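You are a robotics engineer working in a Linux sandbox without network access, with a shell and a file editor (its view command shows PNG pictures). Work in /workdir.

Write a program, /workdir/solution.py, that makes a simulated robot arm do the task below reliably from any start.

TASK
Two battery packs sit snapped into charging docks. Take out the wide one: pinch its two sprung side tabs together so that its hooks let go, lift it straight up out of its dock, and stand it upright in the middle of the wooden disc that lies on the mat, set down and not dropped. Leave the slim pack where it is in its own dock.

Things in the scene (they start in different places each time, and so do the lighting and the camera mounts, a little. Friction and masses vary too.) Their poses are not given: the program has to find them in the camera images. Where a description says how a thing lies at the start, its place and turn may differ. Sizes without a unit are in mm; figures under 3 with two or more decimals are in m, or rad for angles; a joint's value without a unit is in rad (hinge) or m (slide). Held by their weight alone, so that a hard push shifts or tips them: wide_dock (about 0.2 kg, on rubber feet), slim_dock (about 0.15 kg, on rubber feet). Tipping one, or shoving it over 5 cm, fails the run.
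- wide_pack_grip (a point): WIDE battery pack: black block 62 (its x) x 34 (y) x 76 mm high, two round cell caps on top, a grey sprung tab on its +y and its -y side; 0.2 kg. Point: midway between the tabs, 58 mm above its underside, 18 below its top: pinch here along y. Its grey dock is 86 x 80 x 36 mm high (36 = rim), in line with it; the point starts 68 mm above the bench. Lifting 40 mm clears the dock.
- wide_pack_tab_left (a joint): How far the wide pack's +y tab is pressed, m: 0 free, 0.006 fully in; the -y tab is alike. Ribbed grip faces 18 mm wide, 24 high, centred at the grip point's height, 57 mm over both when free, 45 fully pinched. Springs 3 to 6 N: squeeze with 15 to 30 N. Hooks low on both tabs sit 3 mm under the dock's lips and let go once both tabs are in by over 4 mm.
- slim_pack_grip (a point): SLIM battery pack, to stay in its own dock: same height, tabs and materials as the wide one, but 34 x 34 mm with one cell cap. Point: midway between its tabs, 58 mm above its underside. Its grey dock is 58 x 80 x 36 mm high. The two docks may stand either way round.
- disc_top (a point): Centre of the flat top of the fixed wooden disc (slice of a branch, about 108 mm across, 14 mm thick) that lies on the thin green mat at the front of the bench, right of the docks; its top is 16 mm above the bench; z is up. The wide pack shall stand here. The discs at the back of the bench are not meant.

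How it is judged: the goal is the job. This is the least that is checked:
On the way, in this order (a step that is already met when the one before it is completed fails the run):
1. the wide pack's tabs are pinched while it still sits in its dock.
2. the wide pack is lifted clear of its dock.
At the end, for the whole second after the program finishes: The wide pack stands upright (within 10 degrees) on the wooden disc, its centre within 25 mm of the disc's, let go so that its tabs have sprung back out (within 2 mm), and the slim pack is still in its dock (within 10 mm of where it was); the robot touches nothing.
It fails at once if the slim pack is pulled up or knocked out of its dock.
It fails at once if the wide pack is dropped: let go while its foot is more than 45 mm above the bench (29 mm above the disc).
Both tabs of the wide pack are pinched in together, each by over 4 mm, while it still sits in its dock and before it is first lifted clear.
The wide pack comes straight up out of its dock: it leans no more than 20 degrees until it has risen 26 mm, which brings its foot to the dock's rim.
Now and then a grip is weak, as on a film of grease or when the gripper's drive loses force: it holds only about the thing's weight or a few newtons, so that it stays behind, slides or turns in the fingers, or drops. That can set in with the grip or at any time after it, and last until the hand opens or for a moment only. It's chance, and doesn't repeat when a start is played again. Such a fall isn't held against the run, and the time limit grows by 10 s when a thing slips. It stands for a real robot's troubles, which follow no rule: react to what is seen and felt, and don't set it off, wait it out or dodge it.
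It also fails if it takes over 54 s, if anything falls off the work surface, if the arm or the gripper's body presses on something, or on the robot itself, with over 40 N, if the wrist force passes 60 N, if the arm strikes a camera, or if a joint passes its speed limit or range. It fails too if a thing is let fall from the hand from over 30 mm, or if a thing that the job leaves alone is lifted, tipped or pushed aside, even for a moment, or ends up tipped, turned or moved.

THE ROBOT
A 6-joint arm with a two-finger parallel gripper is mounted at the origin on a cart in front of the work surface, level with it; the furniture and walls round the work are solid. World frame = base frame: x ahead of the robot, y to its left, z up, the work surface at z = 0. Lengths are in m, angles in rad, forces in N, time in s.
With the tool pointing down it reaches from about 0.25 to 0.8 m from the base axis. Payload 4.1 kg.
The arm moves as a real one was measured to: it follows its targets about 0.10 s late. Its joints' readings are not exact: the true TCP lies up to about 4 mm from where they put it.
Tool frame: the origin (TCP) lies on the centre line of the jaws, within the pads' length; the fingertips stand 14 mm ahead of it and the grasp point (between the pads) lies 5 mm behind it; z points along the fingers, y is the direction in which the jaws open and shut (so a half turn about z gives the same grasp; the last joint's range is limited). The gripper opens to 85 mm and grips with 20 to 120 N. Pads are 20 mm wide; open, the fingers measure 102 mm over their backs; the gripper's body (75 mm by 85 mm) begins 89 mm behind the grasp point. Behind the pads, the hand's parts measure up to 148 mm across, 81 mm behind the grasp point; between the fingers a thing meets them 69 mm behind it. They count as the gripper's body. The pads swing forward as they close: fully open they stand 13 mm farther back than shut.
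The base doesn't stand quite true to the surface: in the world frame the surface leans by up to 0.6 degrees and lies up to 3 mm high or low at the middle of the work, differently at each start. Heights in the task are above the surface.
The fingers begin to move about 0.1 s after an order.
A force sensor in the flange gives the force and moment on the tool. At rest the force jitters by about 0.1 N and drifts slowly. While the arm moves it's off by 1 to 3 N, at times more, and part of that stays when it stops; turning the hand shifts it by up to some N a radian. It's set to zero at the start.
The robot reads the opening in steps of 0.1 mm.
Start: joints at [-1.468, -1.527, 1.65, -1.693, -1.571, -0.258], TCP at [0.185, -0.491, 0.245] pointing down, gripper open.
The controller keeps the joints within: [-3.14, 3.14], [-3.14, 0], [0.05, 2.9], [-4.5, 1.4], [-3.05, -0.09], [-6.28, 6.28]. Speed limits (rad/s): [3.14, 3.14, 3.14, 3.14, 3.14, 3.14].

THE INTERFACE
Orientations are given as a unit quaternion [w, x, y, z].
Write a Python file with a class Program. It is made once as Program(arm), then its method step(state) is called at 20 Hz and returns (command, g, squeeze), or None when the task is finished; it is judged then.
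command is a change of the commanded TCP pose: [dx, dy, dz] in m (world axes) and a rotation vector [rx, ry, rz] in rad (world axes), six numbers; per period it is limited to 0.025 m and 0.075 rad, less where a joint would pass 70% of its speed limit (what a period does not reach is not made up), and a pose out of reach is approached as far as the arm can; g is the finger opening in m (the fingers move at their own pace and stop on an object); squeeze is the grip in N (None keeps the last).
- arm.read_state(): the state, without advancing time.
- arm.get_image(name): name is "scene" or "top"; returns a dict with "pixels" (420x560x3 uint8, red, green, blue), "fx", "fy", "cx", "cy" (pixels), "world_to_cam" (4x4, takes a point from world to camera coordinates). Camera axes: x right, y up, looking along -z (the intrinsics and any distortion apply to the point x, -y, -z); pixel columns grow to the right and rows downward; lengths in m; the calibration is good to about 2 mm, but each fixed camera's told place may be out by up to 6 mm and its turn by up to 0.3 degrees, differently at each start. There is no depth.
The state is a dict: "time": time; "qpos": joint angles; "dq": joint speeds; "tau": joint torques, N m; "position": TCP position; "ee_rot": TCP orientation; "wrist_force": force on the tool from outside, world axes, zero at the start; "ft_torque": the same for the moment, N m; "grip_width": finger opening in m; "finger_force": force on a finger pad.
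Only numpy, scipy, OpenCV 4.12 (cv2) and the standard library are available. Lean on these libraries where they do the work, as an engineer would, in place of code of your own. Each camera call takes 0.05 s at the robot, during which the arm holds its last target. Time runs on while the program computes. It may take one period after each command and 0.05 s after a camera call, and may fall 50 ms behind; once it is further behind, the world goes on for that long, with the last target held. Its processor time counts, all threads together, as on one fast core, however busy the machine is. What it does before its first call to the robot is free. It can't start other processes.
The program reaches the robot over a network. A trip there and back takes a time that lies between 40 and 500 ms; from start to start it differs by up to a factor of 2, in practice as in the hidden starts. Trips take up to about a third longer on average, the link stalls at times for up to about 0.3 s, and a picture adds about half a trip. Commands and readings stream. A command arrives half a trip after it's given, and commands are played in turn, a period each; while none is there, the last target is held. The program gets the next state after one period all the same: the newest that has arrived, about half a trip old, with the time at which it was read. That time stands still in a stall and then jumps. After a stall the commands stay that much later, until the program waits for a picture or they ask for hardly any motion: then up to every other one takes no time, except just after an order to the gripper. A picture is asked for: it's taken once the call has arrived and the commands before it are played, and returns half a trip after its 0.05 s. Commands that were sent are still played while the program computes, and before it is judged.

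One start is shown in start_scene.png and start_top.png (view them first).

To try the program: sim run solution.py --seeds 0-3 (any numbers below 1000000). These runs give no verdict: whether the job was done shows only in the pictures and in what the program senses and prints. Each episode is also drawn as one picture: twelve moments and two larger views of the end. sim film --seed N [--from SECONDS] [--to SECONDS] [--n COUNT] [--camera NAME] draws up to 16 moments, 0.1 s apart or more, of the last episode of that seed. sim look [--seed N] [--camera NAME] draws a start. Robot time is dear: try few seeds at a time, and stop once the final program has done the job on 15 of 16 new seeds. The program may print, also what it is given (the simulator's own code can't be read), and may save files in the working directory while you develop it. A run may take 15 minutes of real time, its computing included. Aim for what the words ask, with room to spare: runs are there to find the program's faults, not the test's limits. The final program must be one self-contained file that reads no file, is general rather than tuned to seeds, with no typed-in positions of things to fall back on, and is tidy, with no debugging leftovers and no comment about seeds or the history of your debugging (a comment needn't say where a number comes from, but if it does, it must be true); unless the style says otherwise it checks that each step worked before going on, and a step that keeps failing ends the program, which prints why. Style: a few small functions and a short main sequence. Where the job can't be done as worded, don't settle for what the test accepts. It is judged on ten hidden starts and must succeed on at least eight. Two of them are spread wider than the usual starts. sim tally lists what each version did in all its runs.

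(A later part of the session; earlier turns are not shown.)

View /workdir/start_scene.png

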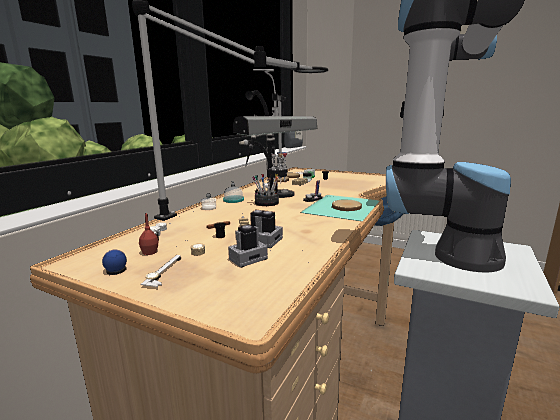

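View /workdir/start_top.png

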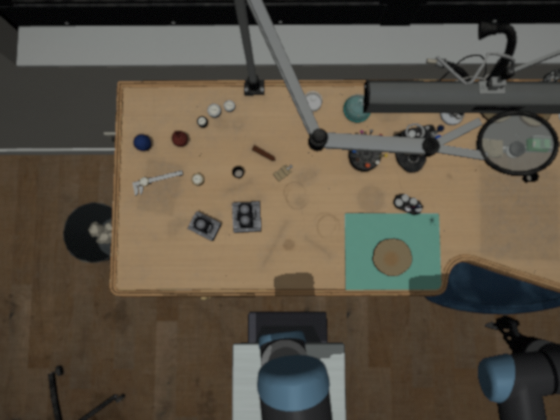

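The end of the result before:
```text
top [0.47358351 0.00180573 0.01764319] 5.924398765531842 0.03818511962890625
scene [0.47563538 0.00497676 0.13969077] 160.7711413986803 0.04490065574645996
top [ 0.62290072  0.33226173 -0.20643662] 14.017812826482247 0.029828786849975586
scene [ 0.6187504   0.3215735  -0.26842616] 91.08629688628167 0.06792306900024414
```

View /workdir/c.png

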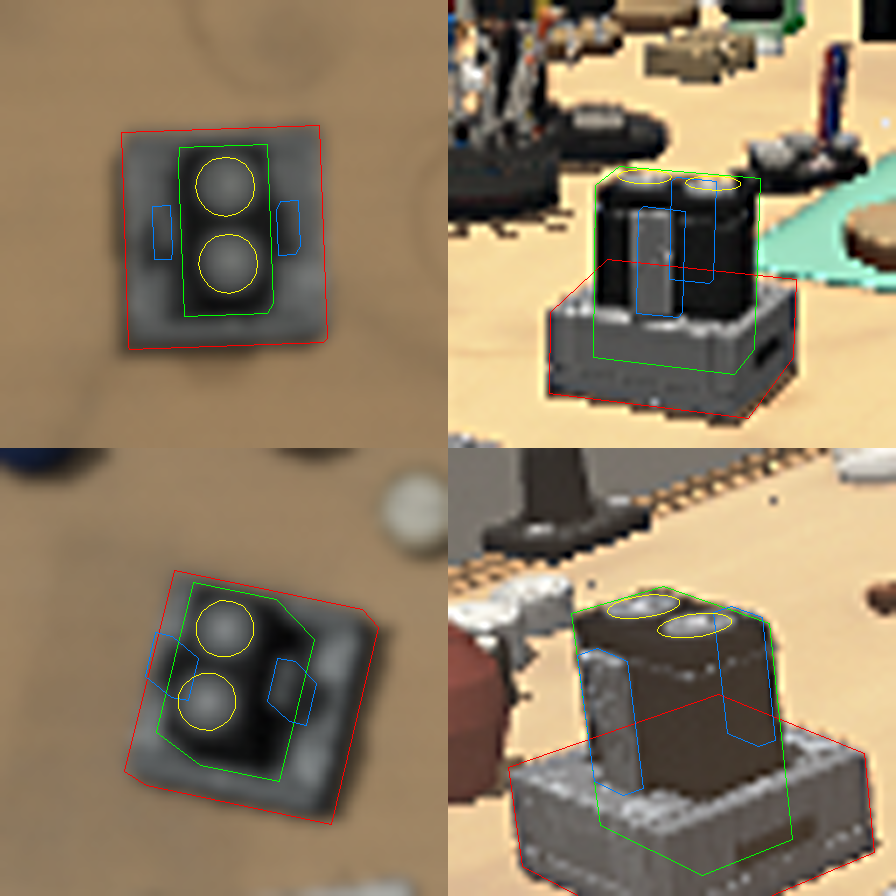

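```bash
cd /workdir; cat > solution.py <<'E'
"""Take the wide battery pack out of its dock and stand it on the wooden disc."""
from collections import namedtuple

import cv2
import numpy as np
from scipy.optimize import least_squares
from scipy.spatial.transform import Rotation

cv2.setNumThreads(1)

PERIOD = 0.05
UP = np.array([0.0, 0.0, 1.0])

# Heights above the bench and sizes, in m.
SEAT, RIM, DISC_TOP, DISC_RADIUS = 0.010, 0.036, 0.016, 0.054
TABS_FREE, TABS_IN, OPEN, SHUT = 0.057, 0.045, 0.085, 0.020
HOLD = 0.053        # TCP above the pack's foot when the pads cover the tabs
HOVER = 0.115       # TCP height at which the open hand passes over the packs, under the lamp
CARRY = 0.055       # the pack's foot while it is carried
SQUEEZE = 25.0

Pose = namedtuple("Pose", "xy yaw z")


class Failed(Exception):
    """A step did not work; the message says why."""


# ---------------------------------------------------------------- models

DOCK, BODY, TAB, CAP = 1, 2, 3, 4
MATERIALS = (255 * (np.arange(256)[:, None] == [DOCK, BODY, TAB, CAP])).astype(np.uint8)[None]
BLUR = {"top": 1.1, "scene": 0.6}


def box(length, width, low, high, y=0.0):
    return np.array([(a * length / 2, y + b * width / 2, z)
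                     for a in (-1, 1) for b in (-1, 1) for z in (low, high)])


def pack_model(length, caps, docked):
    """A pack's visible convex parts as (material, corners), with the origin under its foot."""
    low = RIM - SEAT if docked else 0.0
    turn = np.linspace(0, 2 * np.pi, 16, endpoint=False)
    ring = 0.012 * np.c_[np.cos(turn), np.sin(turn), 0 * turn]
    parts = [(DOCK, box(length + 0.024, 0.080, -SEAT, low))] if docked else []
    parts += [(BODY, box(length, 0.034, low, 0.076))]
    parts += [(TAB, box(0.018, 0.007, max(low, 0.010), 0.070, y)) for y in (-0.025, 0.025)]
    return parts + [(CAP, ring + (x, 0, 0.076)) for x in caps]


WIDE = pack_model(0.062, (-0.015, 0.015), docked=False)
WIDE_DOCKED = pack_model(0.062, (-0.015, 0.015), docked=True)
SLIM_DOCKED = pack_model(0.034, (0.0,), docked=True)


def placed(model, x, y, yaw, z):
    c, s = np.cos(yaw), np.sin(yaw)
    turn = np.array([[c, s, 0], [-s, c, 0], [0, 0, 1]])
    return [(material, corners @ turn + (x, y, z)) for material, corners in model]


# ---------------------------------------------------------------- vision

def picture(arm, name):
    cam = arm.get_image(name)
    return dict(cam, blur=BLUR[name], eye=np.linalg.inv(cam["world_to_cam"])[:3, 3])


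def project(cam, points):
    p = points @ cam["world_to_cam"][:3, :3].T + cam["world_to_cam"][:3, 3]
    return (cam["cx"], cam["cy"]) + p[..., :2] / p[..., 2:] * (-cam["fx"], cam["fy"])


def on_plane(cam, pixels, z):
    """World x, y where the pixels' rays meet the height z."""
    uv = (np.asarray(pixels) - (cam["cx"], cam["cy"])) / (cam["fx"], -cam["fy"])
    rays = np.insert(uv, 2, -1.0, axis=-1) @ cam["world_to_cam"][:3, :3]
    return (cam["eye"] + rays * (z - cam["eye"][2]) / rays[..., 2:])[..., :2]


def render(cam, things, corner, size, fine=4):
    """The share of each pixel of a square window that each material covers."""
    def nearness(corners):
        return -np.linalg.norm((corners.mean(0) - cam["eye"])[:2])

    label = np.zeros((size * fine, size * fine), np.uint8)
    for parts in sorted(things, key=lambda parts: nearness(parts[0][1])):
        for material, corners in sorted(parts, key=lambda p: (p[0] != DOCK, p[0] == CAP, nearness(p[1]))):
            outline = ((project(cam, corners) - corner + 0.5) * fine - 0.5) * 16
            cv2.fillConvexPoly(label, cv2.convexHull(outline.round().astype(np.int32)), material, shift=4)
    cover = cv2.resize(cv2.LUT(cv2.merge([label] * 4), MATERIALS), (size, size), interpolation=cv2.INTER_AREA)
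    return cv2.GaussianBlur(cover / np.float32(255), (0, 0), cam["blur"]).reshape(-1, 4)


def fit(cam, things_at, guess, steps, size):
    """Adjust parameters until the rendered things match the picture; the colours are fitted too.

    Returns the parameters and the share of the window's contrast that is left unexplained.
    """
    centre = project(cam, np.vstack([corners for _, corners in things_at(guess)[0]]).mean(0))
    corner = np.round(centre - size / 2)
    patch = cv2.getRectSubPix(cam["pixels"], (size, size), tuple(corner + (size - 1) / 2))
    patch = patch.reshape(-1, 3).astype(float)
    total = patch.sum(1) + 1
    seen = np.c_[total / total.mean(), 6 * patch[:, 2] / total]

    def residual(change):
        cover = render(cam, things_at(guess + change * steps), corner, size)
        basis = np.c_[cover, 1 - cover.sum(1)].astype(float)
        colours = np.linalg.solve(basis.T @ basis + 1e-3 * np.eye(5), basis.T @ seen)
        error = basis @ colours - seen
        error[:, 0] *= 1 - 0.7 * basis[:, 4]     # shadows darken the background but keep its hue
        return error.ravel()

    def slopes(change):
        return np.stack([residual(change + d) - residual(change - d) for d in np.eye(len(change))], 1) / 2

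    best = least_squares(residual, np.zeros(len(guess)), slopes, loss="soft_l1", f_scale=0.15,
                         max_nfev=15, xtol=0.01)
    return guess + best.x * steps, np.mean(best.fun ** 2) * 2 / seen.var(0).sum()


def hues(top):
    """Masks of the green mat and of grey things; hue is not changed by shadows."""
    rgb = cv2.GaussianBlur(top["pixels"].astype(np.float32), (0, 0), 0.7)
    red, green, blue = (rgb / (rgb.sum(2, keepdims=True) + 1)).transpose(2, 0, 1)
    mat = green - red > 0.07
    return mat, (blue > 0.292) & ~mat


def blobs(mask):
    return cv2.findContours(mask.astype(np.uint8), cv2.RETR_EXTERNAL, cv2.CHAIN_APPROX_NONE)[0]


def find_disc(top):
    """The centre of the round hole in the green mat, and the x of the mat's front edge."""
    green, _ = hues(top)
    outline = max(blobs(green), key=cv2.contourArea, default=None)
    if outline is None:
        raise Failed("the green mat is not in view")
    mat = cv2.fillConvexPoly(np.zeros(green.shape, np.uint8), cv2.convexHull(outline), 1)
    hole = cv2.morphologyEx(mat & ~green, cv2.MORPH_OPEN, np.ones((7, 7), np.uint8))
    rim = max(blobs(hole), key=cv2.contourArea, default=None)
    if rim is None:
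        raise Failed("no disc is seen on the mat")
    rim = on_plane(top, rim[:, 0], DISC_TOP - 0.007)
    circle = least_squares(lambda c: np.linalg.norm(rim - c, axis=1) - DISC_RADIUS, rim.mean(0),
                           loss="soft_l1", f_scale=0.003)
    if np.median(np.abs(circle.fun)) > 0.008:
        raise Failed("the thing on the mat does not have the disc's shape")
    return circle.x, on_plane(top, outline[:, 0], 0.0)[:, 0].min()


def find_docked(top, model):
    """The grey blob within reach that the model of a docked pack fits best."""
    footprint = np.prod(np.ptp(model[0][1][:, :2], axis=0))
    found = []
    for outline in blobs(cv2.morphologyEx(hues(top)[1].astype(np.uint8), cv2.MORPH_OPEN, np.ones((5, 5)))):
        centre, sides, angle = cv2.minAreaRect(on_plane(top, outline[:, 0], RIM).astype(np.float32))
        if 0.25 < np.hypot(*centre) < 0.8 and 0.7 < np.prod(sides) / footprint < 1.5:
            found += [fit(top, lambda p: [placed(model, *p, SEAT)], np.array([*centre, yaw]),
                          (0.001, 0.001, 0.03), 48) for yaw in np.radians([angle, angle - 90])]
    pose, misfit = min(found, key=lambda f: f[1], default=(None, 1.0))
    if misfit > 0.2:
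        raise Failed("a docked pack is not recognised")
    return Pose(pose[:2], (pose[2] + np.pi / 2) % np.pi - np.pi / 2, SEAT)


def second_opinion(scene, model, pack, slim):
    """The shift to add to the top camera's positions, from weighing in the scene camera."""
    def things_at(shift):
        return [placed(m, *(p.xy + shift), p.yaw, p.z) for m, p in ((model, pack), (SLIM_DOCKED, slim))]

    sight = pack.xy - scene["eye"][:2]
    size = int(0.15 * scene["fx"] / np.linalg.norm(sight))
    shift, misfit = fit(scene, things_at, np.zeros(2), (0.002, 0.002), size)
    along = sight * (shift @ sight) / (sight @ sight)
    print("scene", shift, misfit)
    if np.linalg.norm(shift - along) > 0.025 or np.linalg.norm(along) > 0.045:
        return np.zeros(2)
    return 0.6 * (shift - along) + 0.2 * along     # it looks in at a low angle, so it judges range poorly


def route(start, goal, slim, front):
    """The shortest way with at most one bend that keeps off the slim dock and the bench's edge."""
    bends = (start + goal) / 2 + np.mgrid[-0.3:0.301:0.01, -0.3:0.301:0.01].reshape(2, -1).T
    share = np.linspace(0, 1, 25)[:, None, None]
    points = np.concatenate([end + share * (bends - end) for end in (start, goal)])
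    room = min(0.11, np.linalg.norm(start - slim.xy), np.linalg.norm(goal - slim.xy))
    crowding = np.maximum(room - np.linalg.norm(points - slim.xy, axis=2).min(0), 0)
    overhang = np.maximum(front + 0.06 - bends[:, 0], 0)
    length = np.linalg.norm(bends - start, axis=1) + np.linalg.norm(bends - goal, axis=1)
    return [bends[np.argmin(length + 20 * (crowding + overhang))], goal]


# ---------------------------------------------------------------- motion

class Hand:
    """The arm's commanded pose and grip. Its moves are generators that yield one command a period."""

    def __init__(self, state):
        self.state = state
        self.position = np.array(state["position"])
        self.rotation = Rotation.from_quat(np.roll(state["ee_rot"], -1))
        self.opening = OPEN

    @property
    def force(self):
        return np.array(self.state["wrist_force"])

    @property
    def width(self):
        return self.state["grip_width"]

    def command(self, position, rotation):
        change = np.r_[position - self.position, (rotation * self.rotation.inv()).as_rotvec()]
        self.position, self.rotation = position, rotation
        return change, self.opening, SQUEEZE

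    def wait(self, seconds):
        """Hold still; returns the mean force meanwhile."""
        forces = []
        for _ in range(round(seconds / PERIOD)):
            yield self.command(self.position, self.rotation)
            forces.append(self.force)
        return np.mean(forces, axis=0)

    def move(self, goal, speed, rotation=None, stop=None):
        """Go straight to the goal with smooth ends; returns False if stop() cut the move short."""
        start, begin = self.position, self.rotation
        turn = np.zeros(3) if rotation is None else (rotation * begin.inv()).as_rotvec()
        periods = max(np.linalg.norm(goal - start) / speed, np.linalg.norm(turn) / 1.2, PERIOD) / PERIOD
        pace = np.convolve(np.ones(int(np.ceil(periods))), np.hanning(4 + int(20 * speed)))
        for share in np.cumsum(pace[pace > 0]) / pace.sum():
            if stop and stop():
                return False
            yield self.command(start + share * (goal - start), Rotation.from_rotvec(share * turn) * begin)
        return True

    def settle(self):
        """Wait until the readings show the arm at rest at its commanded place."""
        for _ in range(40):
            if np.linalg.norm(self.state["position"] - self.position) < 0.001 and np.abs(self.state["dq"]).max() < 0.015:
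                return
            yield from self.wait(PERIOD)
        raise Failed("the arm does not reach its target")

    def grip(self, opening):
        """Order an opening and wait until the fingers have come to rest."""
        self.opening = opening
        widths = [self.width]
        for _ in range(40):
            before = self.state["time"]
            yield from self.wait(PERIOD)
            if self.state["time"] > before:
                widths.append(self.width)
            if len(widths) > 10 and np.ptp(widths[-4:]) < 0.0003:
                return


def pointing_down(yaw):
    """The tool's orientation with the jaws along the y of a pack at this yaw."""
    return Rotation.from_euler("xz", [np.pi, yaw])


# ---------------------------------------------------------------- steps

def reach(hand, pack):
    yield from hand.move(np.r_[pack.xy, HOVER], 0.35, pointing_down(pack.yaw))
    yield from hand.settle()
    rest = yield from hand.wait(0.15)
    mark("hover")
    if not (yield from hand.move(np.r_[pack.xy, pack.z + HOLD], 0.04, stop=lambda: hand.force[2] - rest[2] > 8)):
        raise Failed("a finger landed on something")
    yield from hand.settle()
    mark("down")


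def centre_on_tabs(hand):
    """Close slowly until one finger feels its tab, then move so that the pack is midway."""
    jaws = hand.rotation.apply((0, 1, 0))
    rest = yield from hand.wait(0.3)
    while hand.opening > TABS_FREE - 0.004:
        hand.opening -= 0.012 * PERIOD
        push = ((yield from hand.wait(PERIOD)) - rest) @ jaws
        if abs(push) > 0.8:
            offset = np.sign(push) * max(hand.width - TABS_FREE, 0) / 2
            print("offset", offset, push)
            yield from hand.move(hand.position + offset * jaws, 0.03)
            break
    mark("centred")


def mark(name):
    pass


def job(arm, hand):
    home = hand.position, hand.rotation
    top, scene = picture(arm, "top"), picture(arm, "scene")
    disc, front = find_disc(top)
    pack, slim = find_docked(top, WIDE_DOCKED), find_docked(top, SLIM_DOCKED)
    shift = second_opinion(scene, WIDE_DOCKED, pack, slim)
    print(pack, slim, disc, front, shift)
    yield from reach(hand, pack._replace(xy=pack.xy + shift))
    yield from centre_on_tabs(hand)
    yield from hand.grip(SHUT)
    mark("pinched")
    shift = hand.position[:2] - pack.xy
    print("shift", shift, hand.width)
    yield from hand.move(hand.position + (CARRY - pack.z) * UP, 0.05)
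    yield from hand.settle()
    mark("lifted")
    for xy in route(pack.xy, disc, slim, front):
        yield from hand.move(np.r_[xy + shift, CARRY + HOLD], 0.15)
    yield from hand.move(np.r_[disc + shift, DISC_TOP + HOLD + 0.01], 0.04)
    yield from hand.settle()
    rest = yield from hand.wait(0.2)
    mark("over")
    yield from hand.move(hand.position - 0.022 * UP, 0.008, stop=lambda: hand.force[2] - rest[2] > 4)
    yield from hand.wait(0.4)
    mark("touched")
    yield from hand.grip(OPEN)
    yield from hand.move(np.r_[hand.position[:2], HOVER + 0.01], 0.1)
    yield from hand.move(home[0], 0.35, home[1])
    yield from hand.settle()
    mark("home")


class Program:
    def __init__(self, arm):
        self.hand = Hand(arm.read_state())
        self.job = job(arm, self.hand)

    def step(self, state):
        self.hand.state = state
        try:
            return next(self.job, None)
        except Failed as reason:
            print("Giving up:", reason)
            return None
E
cat > devtail.py <<'E'

import pickle as _pk, time as _tm
_P = Program
class Program(_P):
    def __init__(s, arm):
        global mark
        s.log=[]; s.pics=[]; s.marks=[]
        class A:
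            def read_state(_): return arm.read_state()
            def get_image(_, n):
                c=arm.get_image(n); s.pics.append((s.marks[-1][0] if s.marks else 'start',n,c,s.hand.position)); return c
        s.a=A()
        def mark(n):
            s.marks.append((n,s.hand.state['time']))
            if n in SNAP:
                s.a.get_image('scene'); s.a.get_image('top')
        _P.__init__(s,s.a)
    def step(s, st):
        r=None
        try:
            r=_P.step(s,st)
            s.log.append((st,s.hand.position,s.hand.opening))
        finally:
            if r is None:
                f='data/run_%d.pkl'%(_tm.time()*1000%1e9); print(f,[(n,round(t,1)) for n,t in s.marks])
                _pk.dump((s.log,s.pics,s.marks),open(f,'wb'))
        return r
E
cat > t3.py <<'E'
import solution as S, pickle,glob,time,cv2,numpy as np,sys
D=[pickle.load(open(f,'rb')) for f in sorted(glob.glob('data/1*.pkl'))[:2]]
class A:
    def __init__(s,d): s.d=d
    def get_image(s,n): return s.d[n]
fit0=S.fit
def fit(*a,**k):
    r=fit0(*a,**k); L.append(round(r[1],3)); return r
S.fit=fit
ims=[]
for f in sorted(glob.glob('looks/top_*.png'),key=lambda f:int(f[10:-4])):
    top=S.picture(A({'top':dict(D[0]['top'],pixels=np.ascontiguousarray(cv2.imread(f)[:,:,::-1]))}),'top')
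    L=[];t=time.time()
    try:
        disc,front=S.find_disc(top); w=S.find_docked(top,S.WIDE_DOCKED); a=sorted(L);L=[]; sl=S.find_docked(top,S.SLIM_DOCKED)
    except S.Failed as e: print(f,e,L); continue
    r=S.route(w.xy,disc,sl,front)
    print(f,w.xy.round(3),round(w.yaw,2),sl.xy.round(3),disc.round(3),a[:4],sorted(L)[:4],round(time.time()-t,2))
    k=2;im=cv2.resize(top['pixels'],None,fx=k,fy=k,interpolation=cv2.INTER_CUBIC)
    P=lambda p:((S.project(top,p)+.5)*k-.5).round().astype('i4')
    for m,p,c in((S.WIDE_DOCKED,w,(255,0,0)),(S.SLIM_DOCKED,sl,(0,0,255))):
        for _,q in S.placed(m,*p.xy,p.yaw,p.z)[:2]: cv2.polylines(im,[cv2.convexHull(P(q))],True,c)
    cv2.polylines(im,[P(np.array([[*q,0] for q in [w.xy]+r]))],False,(255,255,0))
    cv2.circle(im,tuple(map(int,P(np.r_[disc,.016]))),38,(255,0,0))
    ims.append(cv2.resize(im[300:620,290:900],None,fx=.78,fy=.78,interpolation=cv2.INTER_AREA))
ims=ims[-24:] if len(ims)>=24 else ims+[ims[0]*0]*(24-len(ims))
cv2.imwrite('c.png',np.vstack([np.hstack(ims[i:i+4]) for i in range(0,24,4)])[:,:,::-1])
E
OMP_NUM_THREADS=1 python3 t3.py
```

View /workdir/c.png

```text
looks/top_2.png [0.444 0.254] -0.59 [0.509 0.049] [ 0.417 -0.311] [np.float64(0.179), np.float64(0.24)] [np.float64(0.074), np.float64(0.226), np.float64(0.481), np.float64(0.481)] 0.21
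looks/top_3.png [0.429 0.102] -0.16 [0.418 0.218] [ 0.395 -0.284] [np.float64(0.053), np.float64(0.201), np.float64(0.635), np.float64(0.717)] [np.float64(0.053), np.float64(0.262), np.float64(0.504), np.float64(0.506)] 0.43
looks/top_4.png [0.445 0.17 ] -0.45 [0.448 0.04 ] [ 0.363 -0.236] [np.float64(0.042), np.float64(0.157), np.float64(0.192), np.float64(0.268)] [np.float64(0.037), np.float64(0.235), np.float64(0.446), np.float64(0.48)] 0.67
looks/top_5.png [0.515 0.13 ] -0.43 [0.477 0.291] [ 0.398 -0.34 ] [np.float64(0.057), np.float64(0.2), np.float64(0.652), np.float64(0.754)] [np.float64(0.063), np.float64(0.185), np.float64(0.195), np.float64(0.233)] 0.55
looks/top_6.png [0.473 0.24 ] -0.25 [0.524 0.042] [ 0.389 -0.259] [np.float64(0.095), np.float64(0.232), np.float64(0.537), np.float64(0.575)] [np.float64(0.098), np.float64(0.306), np.float64(0.505), np.float64(0.507)] 0.44
looks/top_7.png [0.451 0.184] 0.06 [0.52  0.323] [ 0.412 -0.24 ] [np.float64(0.048), np.float64(0.174), np.float64(0.203), np.float64(0.265)] [np.float64(0.058), np.float64(0.193), np.float64(0.492), np.float64(0.494)] 0.6
looks/top_8.png [0.417 0.286] 0.3 [0.483 0.048] [ 0.405 -0.331] [np.float64(0.114), np.float64(0.293), np.float64(0.648), np.float64(0.734)] [np.float64(0.048), np.float64(0.249), np.float64(0.473), np.float64(0.481)] 0.5
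looks/top_9.png [0.536 0.06 ] 0.55 [0.536 0.201] [ 0.38  -0.287] [np.float64(0.142), np.float64(0.271)] [np.float64(0.134), np.float64(0.235), np.float64(0.249), np.float64(0.287)] 0.54
looks/top_10.png [0.457 0.25 ] -0.36 [0.45  0.074] [ 0.411 -0.29 ] [np.float64(0.051), np.float64(0.179)] [np.float64(0.036), np.float64(0.21), np.float64(0.221), np.float64(0.233)] 0.38
looks/top_11.png [0.354 0.297] 0.02 [0.385 0.024] [ 0.338 -0.306] [np.float64(0.098), np.float64(0.158)] [np.float64(0.065), np.float64(0.164), np.float64(0.184), np.float64(0.196)] 0.51
looks/top_12.png [0.537 0.02 ] -0.6 [0.43  0.231] [ 0.379 -0.217] [np.float64(0.055), np.float64(0.164), np.float64(0.707), np.float64(0.71)] [np.float64(0.037), np.float64(0.194), np.float64(0.195), np.float64(0.21)] 0.49
looks/top_13.png [0.466 0.169] -0.31 [0.517 0.273] [ 0.425 -0.257] [np.float64(0.099), np.float64(0.165), np.float64(0.195), np.float64(0.219)] [np.float64(0.074), np.float64(0.245), np.float64(0.267), np.float64(0.271)] 0.7
looks/top_14.png [0.562 0.109] 0.79 [0.438 0.189] [ 0.394 -0.349] [np.float64(0.049), np.float64(0.157)] [np.float64(0.046), np.float64(0.185), np.float64(0.494), np.float64(0.512)] 0.28
looks/top_15.png [0.452 0.261] -0.56 [0.491 0.035] [ 0.391 -0.278] [np.float64(0.077), np.float64(0.111), np.float64(0.133), np.float64(0.178)] [np.float64(0.07), np.float64(0.089), np.float64(0.107), np.float64(0.185)] 1.15
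looks/top_16.png [0.544 0.   ] -0.06 [0.467 0.206] [ 0.427 -0.318] [np.float64(0.095), np.float64(0.212), np.float64(0.563), np.float64(0.627)] [np.float64(0.062), np.float64(0.194), np.float64(0.199), np.float64(0.224)] 0.48
looks/top_17.png a docked pack is not recognised []
looks/top_18.png [0.477 0.051] -0.27 [0.459 0.211] [ 0.388 -0.328] [np.float64(0.045), np.float64(0.155)] [np.float64(0.047), np.float64(0.216), np.float64(0.218), np.float64(0.222)] 0.31
looks/top_19.png a docked pack is not recognised [np.float64(0.206), np.float64(0.212), np.float64(0.5), np.float64(0.501)]
looks/top_20.png [0.41  0.143] -0.05 [0.434 0.326] [ 0.422 -0.258] [np.float64(0.134), np.float64(0.185), np.float64(0.204), np.float64(0.211)] [np.float64(0.067), np.float64(0.163), np.float64(0.506), np.float64(0.517)] 0.55
looks/top_21.png [0.505 0.224] -0.72 [0.421 0.044] [ 0.392 -0.26 ] [np.float64(0.084), np.float64(0.132), np.float64(0.141), np.float64(0.193)] [np.float64(0.072), np.float64(0.117), np.float64(0.119), np.float64(0.129)] 0.77
looks/top_22.png [0.526 0.065] 0.34 [0.411 0.218] [ 0.384 -0.294] [np.float64(0.063), np.float64(0.181), np.float64(0.773), np.float64(0.779)] [np.float64(0.063), np.float64(0.188), np.float64(0.212), np.float64(0.215)] 0.6
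looks/top_23.png [0.532 0.309] -0.05 [0.467 0.071] [ 0.409 -0.297] [np.float64(0.098), np.float64(0.182)] [np.float64(0.061), np.float64(0.181), np.float64(0.185), np.float64(0.187)] 0.45
looks/top_24.png [ 0.535 -0.062] -0.23 [0.448 0.219] [ 0.388 -0.344] [np.float64(0.109), np.float64(0.247), np.float64(0.256), np.float64(0.293)] [np.float64(0.076), np.float64(0.216), np.float64(0.485), np.float64(0.487)] 0.55
looks/top_25.png a docked pack is not recognised []
```

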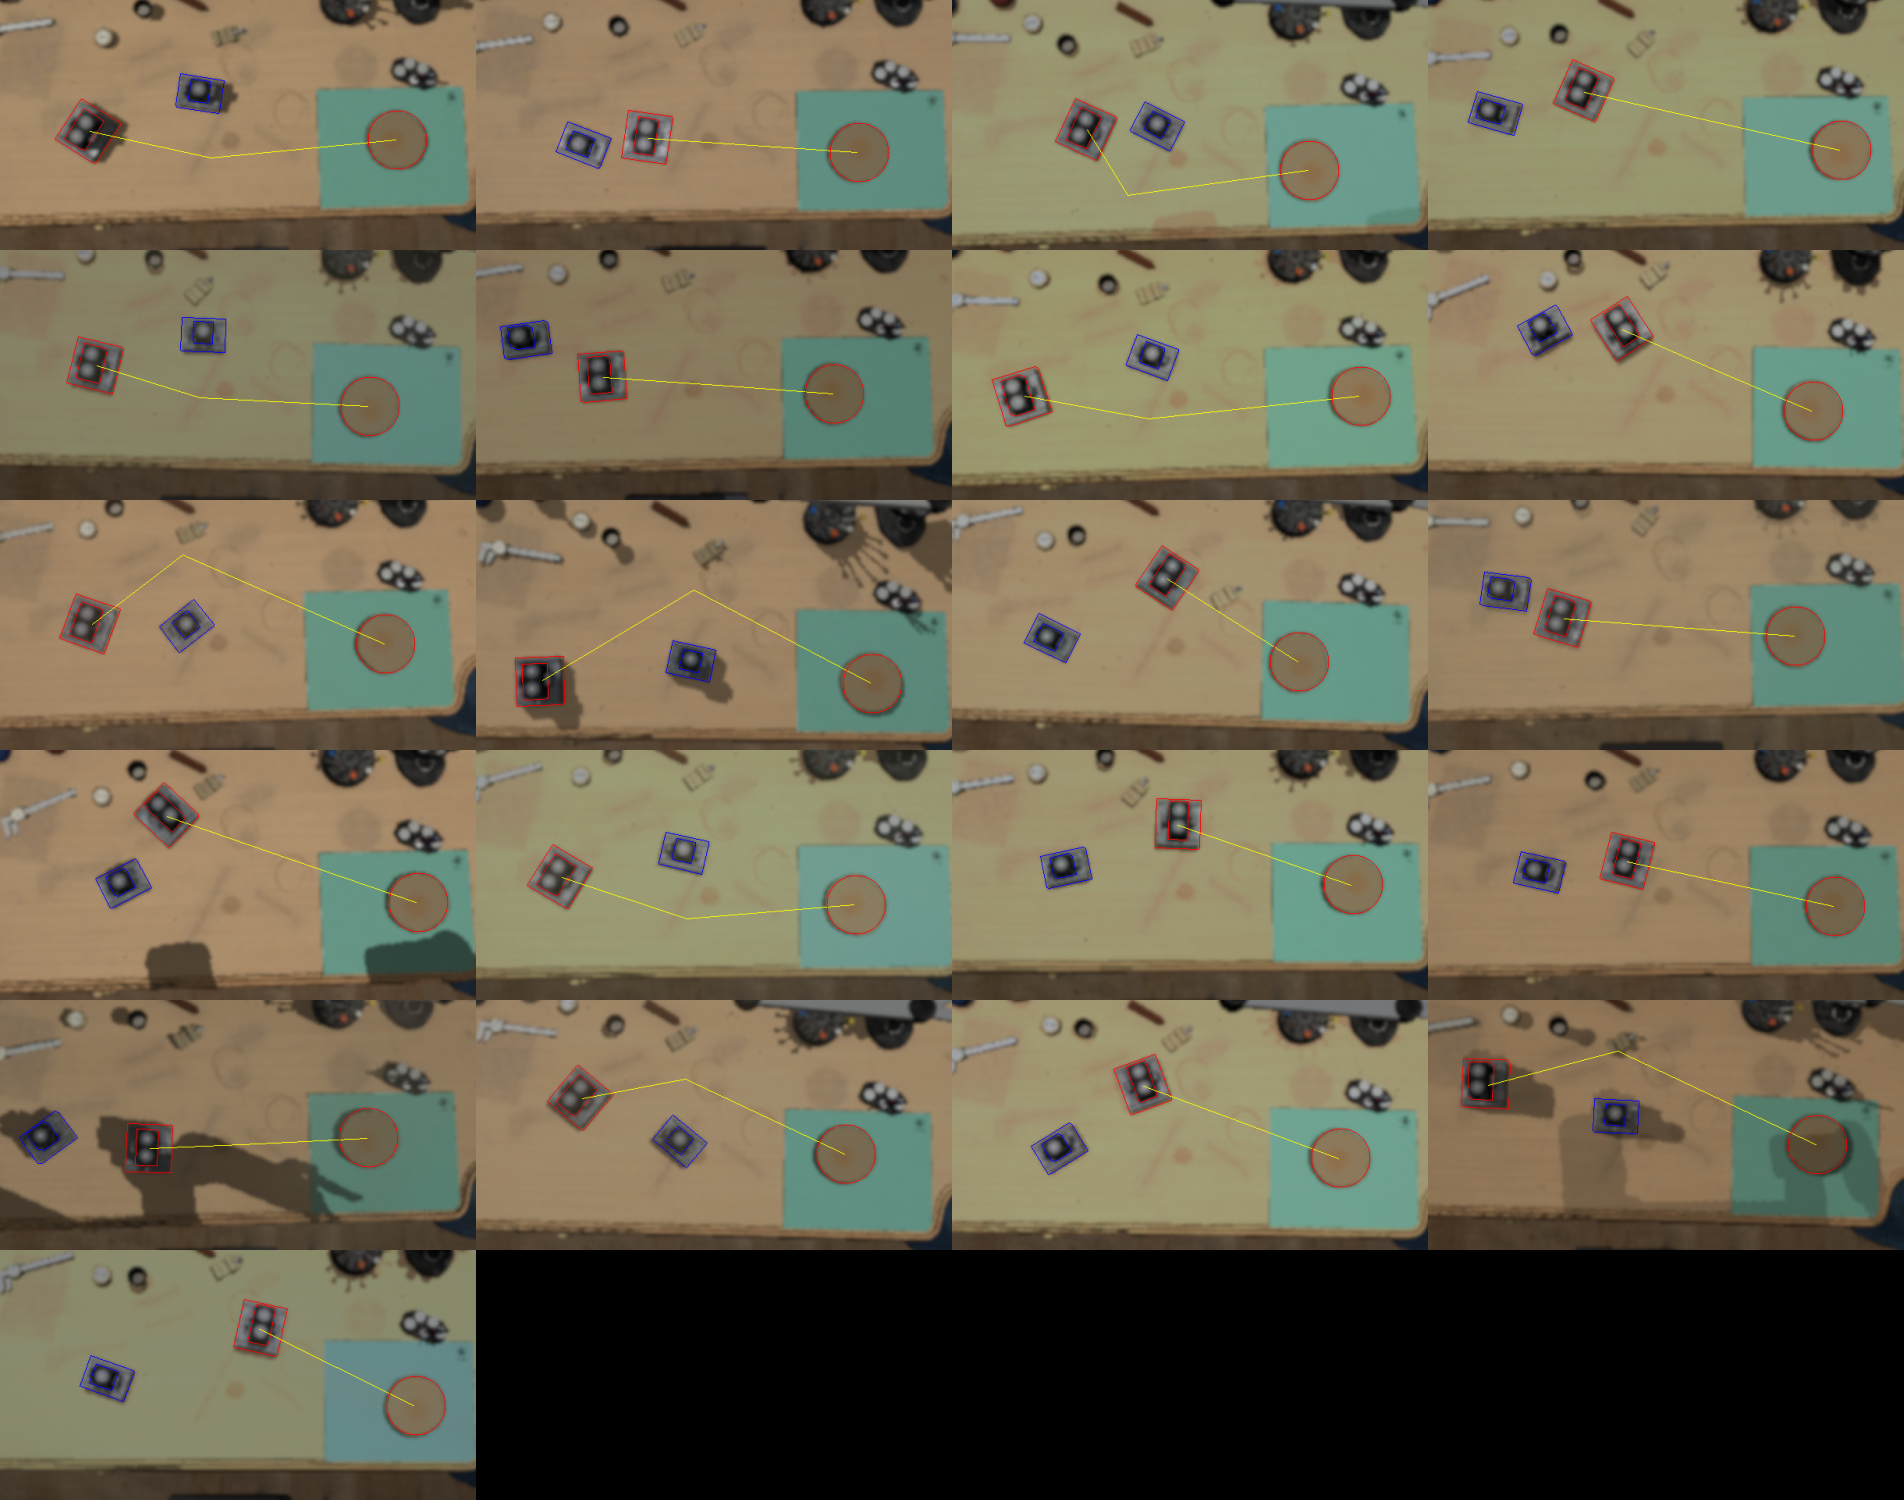

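```bash
cd /workdir; for s in $(seq 26 97); do f=$(sim look --seed $s --camera top | sed 's/picture: //'); mv $f looks/top_$s.png; done
cat > t4.py <<'E'
import cv2,glob,numpy as np
ims=[]
for f in sorted(glob.glob('looks/top_*.png'),key=lambda f:int(f[10:-4])):
    im=cv2.GaussianBlur(cv2.imread(f)[:,:,::-1].astype('f4'),(0,0),.7)
    c=im/(im.sum(2,keepdims=True)+1)
    b=c[170:280,150:330,2]; gr=(c[...,1]-c[...,0])
    print(f[10:-4],np.percentile(b,[2,50,90,97,99]).round(3),np.percentile(gr[170:280,150:330],[50,99]).round(3),np.percentile(gr[225:280,355:430],[10,90]).round(3))
    ims.append(cv2.imread(f)[140:305,130:450])
cv2.imwrite('c.png',np.vstack([np.hstack(ims[i:i+6]) for i in range(24,96,6)]))
E
python3 t4.py
```

View /workdir/c.png

```text
2 [0.251 0.255 0.263 0.33  0.331] [-0.067  0.004] [-0.048  0.129]
3 [0.256 0.26  0.27  0.34  0.341] [-0.064  0.   ] [-0.046  0.128]
4 [0.265 0.271 0.281 0.341 0.342] [-0.005  0.007] [-0.046  0.123]
5 [0.262 0.268 0.276 0.329 0.332] [-0.006  0.004] [-0.055  0.118]
6 [0.267 0.272 0.275 0.331 0.336] [-0.013  0.007] [-0.037  0.119]
7 [0.257 0.262 0.265 0.337 0.338] [-0.04   0.018] [-0.048  0.133]
8 [0.257 0.263 0.277 0.329 0.332] [-0.01   0.005] [-0.06   0.124]
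9 [0.258 0.263 0.267 0.331 0.333] [-0.035  0.002] [-0.047  0.13 ]
10 [0.252 0.255 0.263 0.321 0.326] [-0.07  -0.014] [-0.05   0.124]
11 [0.254 0.258 0.283 0.345 0.346] [-0.065  0.012] [-0.048  0.13 ]
12 [0.258 0.263 0.268 0.338 0.339] [-0.047  0.02 ] [-0.043  0.132]
13 [0.255 0.259 0.266 0.327 0.332] [-0.06  -0.003] [-0.037  0.13 ]
14 [0.252 0.256 0.281 0.338 0.339] [-0.069  0.009] [-0.052  0.126]
15 [0.266 0.271 0.275 0.323 0.328] [-0.004  0.005] [-0.039  0.111]
16 [0.261 0.266 0.27  0.334 0.336] [-0.021  0.018] [-0.044  0.132]
17 [0.243 0.247 0.252 0.308 0.314] [-0.074 -0.009] [-0.054  0.121]
18 [0.251 0.254 0.263 0.338 0.339] [-0.067 -0.001] [-0.049  0.129]
19 [0.253 0.257 0.271 0.319 0.325] [-0.066 -0.007] [-0.048  0.13 ]
20 [0.253 0.257 0.269 0.337 0.338] [-0.063  0.008] [-0.034  0.12 ]
21 [0.258 0.261 0.268 0.318 0.325] [-0.057 -0.003] [-0.044  0.132]
22 [0.261 0.268 0.272 0.337 0.338] [-0.018 -0.003] [-0.054  0.123]
23 [0.246 0.249 0.257 0.326 0.329] [-0.074 -0.003] [-0.056  0.129]
24 [0.271 0.28  0.285 0.343 0.345] [0.002 0.006] [-0.042  0.101]
25 [0.254 0.257 0.267 0.316 0.323] [-0.066 -0.014] [-0.042  0.121]
26 [0.258 0.262 0.271 0.334 0.338] [-0.058 -0.001] [-0.037  0.13 ]
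27 [0.252 0.257 0.261 0.339 0.341] [-0.061  0.012] [-0.046  0.133]
28 [0.259 0.263 0.27  0.343 0.345] [-0.057  0.017] [-0.041  0.133]
29 [0.25  0.253 0.271 0.329 0.331] [-0.07  -0.001] [-0.052  0.128]
30 [0.257 0.26  0.267 0.326 0.335] [-0.062 -0.002] [-0.045  0.131]
31 [0.256 0.261 0.265 0.332 0.334] [-0.04   0.004] [-0.044  0.133]
32 [0.272 0.279 0.286 0.346 0.348] [0.005 0.018] [-0.038  0.116]
33 [0.264 0.273 0.285 0.35  0.351] [-0.024  0.023] [-0.038  0.134]
34 [0.254 0.259 0.268 0.314 0.322] [-0.036 -0.004] [-0.043  0.121]
35 [0.252 0.256 0.263 0.314 0.32 ] [-0.06  -0.006] [-0.037  0.125]
36 [0.256 0.262 0.271 0.318 0.323] [-0.025  0.009] [-0.046  0.125]
37 [0.257 0.263 0.268 0.338 0.339] [-0.035  0.012] [-0.045  0.134]
38 [0.261 0.267 0.275 0.332 0.337] [-0.027  0.005] [-0.04   0.127]
39 [0.254 0.267 0.271 0.341 0.342] [-0.03   0.006] [-0.049  0.129]
40 [0.256 0.26  0.29  0.329 0.332] [-0.059  0.004] [-0.038  0.127]
41 [0.255 0.258 0.272 0.32  0.327] [-0.067 -0.004] [-0.039  0.121]
42 [0.262 0.268 0.272 0.329 0.334] [-0.03   0.002] [-0.032  0.126]
43 [0.251 0.257 0.272 0.33  0.333] [-0.037  0.002] [-0.06   0.124]
44 [0.25  0.253 0.262 0.336 0.337] [-0.072  0.002] [-0.054  0.127]
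45 [0.251 0.254 0.266 0.338 0.34 ] [-0.065  0.011] [-0.046  0.132]
46 [0.252 0.262 0.265 0.33  0.332] [-0.033  0.009] [-0.039  0.129]
47 [0.257 0.262 0.271 0.34  0.341] [-0.058  0.014] [-0.044  0.132]
48 [0.246 0.251 0.261 0.323 0.324] [-0.063  0.006] [-0.06   0.124]
49 [0.257 0.262 0.269 0.329 0.334] [-0.057  0.007] [-0.035  0.13 ]
50 [0.253 0.256 0.266 0.338 0.339] [-0.071 -0.002] [-0.053  0.125]
51 [0.247 0.265 0.268 0.332 0.333] [-0.013  0.   ] [-0.054  0.128]
52 [0.253 0.256 0.267 0.33  0.333] [-0.068  0.004] [-0.048  0.127]
53 [0.254 0.258 0.266 0.337 0.338] [-0.065  0.006] [-0.047  0.13 ]
54 [0.261 0.266 0.273 0.324 0.329] [-0.036 -0.003] [-0.037  0.124]
55 [0.252 0.257 0.263 0.337 0.338] [-0.061  0.017] [-0.047  0.133]
56 [0.256 0.26  0.269 0.336 0.337] [-0.061  0.013] [-0.042  0.132]
57 [0.258 0.263 0.285 0.344 0.345] [-0.048  0.012] [-0.038  0.137]
58 [0.253 0.257 0.263 0.315 0.325] [-0.064 -0.014] [0.002 0.126]
59 [0.261 0.266 0.279 0.335 0.339] [-0.03   0.002] [-0.043  0.133]
60 [0.253 0.257 0.262 0.313 0.326] [-0.063 -0.001] [-0.047  0.13 ]
61 [0.265 0.27  0.276 0.347 0.348] [-0.034  0.017] [-0.039  0.134]
62 [0.263 0.271 0.28  0.345 0.346] [-0.015  0.02 ] [-0.045  0.127]
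63 [0.253 0.256 0.267 0.318 0.324] [-0.069 -0.007] [-0.045  0.123]
64 [0.266 0.273 0.277 0.334 0.335] [-0.002  0.017] [-0.045  0.116]
65 [0.256 0.26  0.272 0.338 0.34 ] [-0.057  0.016] [-0.039  0.133]
66 [0.258 0.263 0.27  0.334 0.335] [-0.037  0.017] [-0.043  0.126]
67 [0.246 0.253 0.279 0.327 0.328] [-0.067 -0.   ] [-0.058  0.127]
68 [0.255 0.259 0.273 0.321 0.329] [-0.063 -0.01 ] [-0.039  0.127]
69 [0.254 0.258 0.266 0.324 0.33 ] [-0.065 -0.008] [-0.044  0.131]
70 [0.259 0.262 0.27  0.325 0.334] [-0.056 -0.001] [-0.031  0.131]
71 [0.25  0.254 0.262 0.313 0.325] [-0.067 -0.008] [-0.023  0.112]
72 [0.254 0.257 0.266 0.316 0.322] [-0.062 -0.   ] [-0.038  0.127]
73 [0.256 0.26  0.269 0.342 0.343] [-0.062  0.006] [-0.044  0.132]
74 [0.25  0.254 0.262 0.337 0.339] [-0.067  0.005] [-0.048  0.131]
75 [0.253 0.257 0.264 0.335 0.336] [-0.067  0.003] [-0.046  0.129]
76 [0.26  0.264 0.272 0.348 0.349] [-0.055  0.014] [-0.037  0.135]
77 [0.25  0.254 0.262 0.339 0.341] [-0.071  0.01 ] [-0.052  0.13 ]
78 [0.27  0.275 0.282 0.354 0.355] [-0.032  0.023] [-0.025  0.141]
79 [0.252 0.256 0.264 0.308 0.317] [-0.064 -0.014] [-0.037  0.124]
80 [0.256 0.26  0.276 0.348 0.35 ] [-0.059  0.011] [-0.041  0.134]
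81 [0.253 0.256 0.263 0.32  0.326] [-0.063  0.005] [-0.038  0.127]
82 [0.268 0.275 0.278 0.342 0.343] [-0.002  0.015] [-0.04   0.123]
83 [0.264 0.269 0.276 0.326 0.331] [-0.017  0.002] [-0.032  0.127]
84 [0.253 0.258 0.274 0.332 0.336] [-0.058 -0.   ] [-0.049  0.132]
85 [0.256 0.259 0.27  0.33  0.335] [-0.063  0.004] [-0.038  0.127]
86 [0.253 0.257 0.264 0.313 0.321] [-0.065 -0.006] [-0.036  0.12 ]
87 [0.249 0.253 0.26  0.337 0.339] [-0.071 -0.005] [-0.052  0.129]
88 [0.255 0.258 0.271 0.334 0.336] [-0.064  0.007] [-0.045  0.13 ]
89 [0.26  0.264 0.276 0.349 0.352] [-0.054  0.011] [-0.039  0.137]
90 [0.256 0.259 0.267 0.319 0.329] [-0.063 -0.008] [-0.039  0.122]
91 [0.259 0.264 0.267 0.34  0.341] [-0.038  0.004] [-0.045  0.135]
92 [0.25  0.254 0.261 0.32  0.325] [-0.067 -0.007] [-0.05   0.122]
93 [0.264 0.27  0.278 0.323 0.328] [-0.016  0.004] [-0.037  0.123]
94 [0.256 0.264 0.27  0.349 0.35 ] [-0.051  0.014] [-0.042  0.138]
95 [0.271 0.277 0.28  0.344 0.345] [-0.007  0.01 ] [-0.041  0.12 ]
96 [0.257 0.26  0.267 0.328 0.336] [-0.058  0.012] [-0.035  0.13 ]
97 [0.258 0.261 0.269 0.326 0.335] [-0.061 -0.004] [-0.037  0.125]
```

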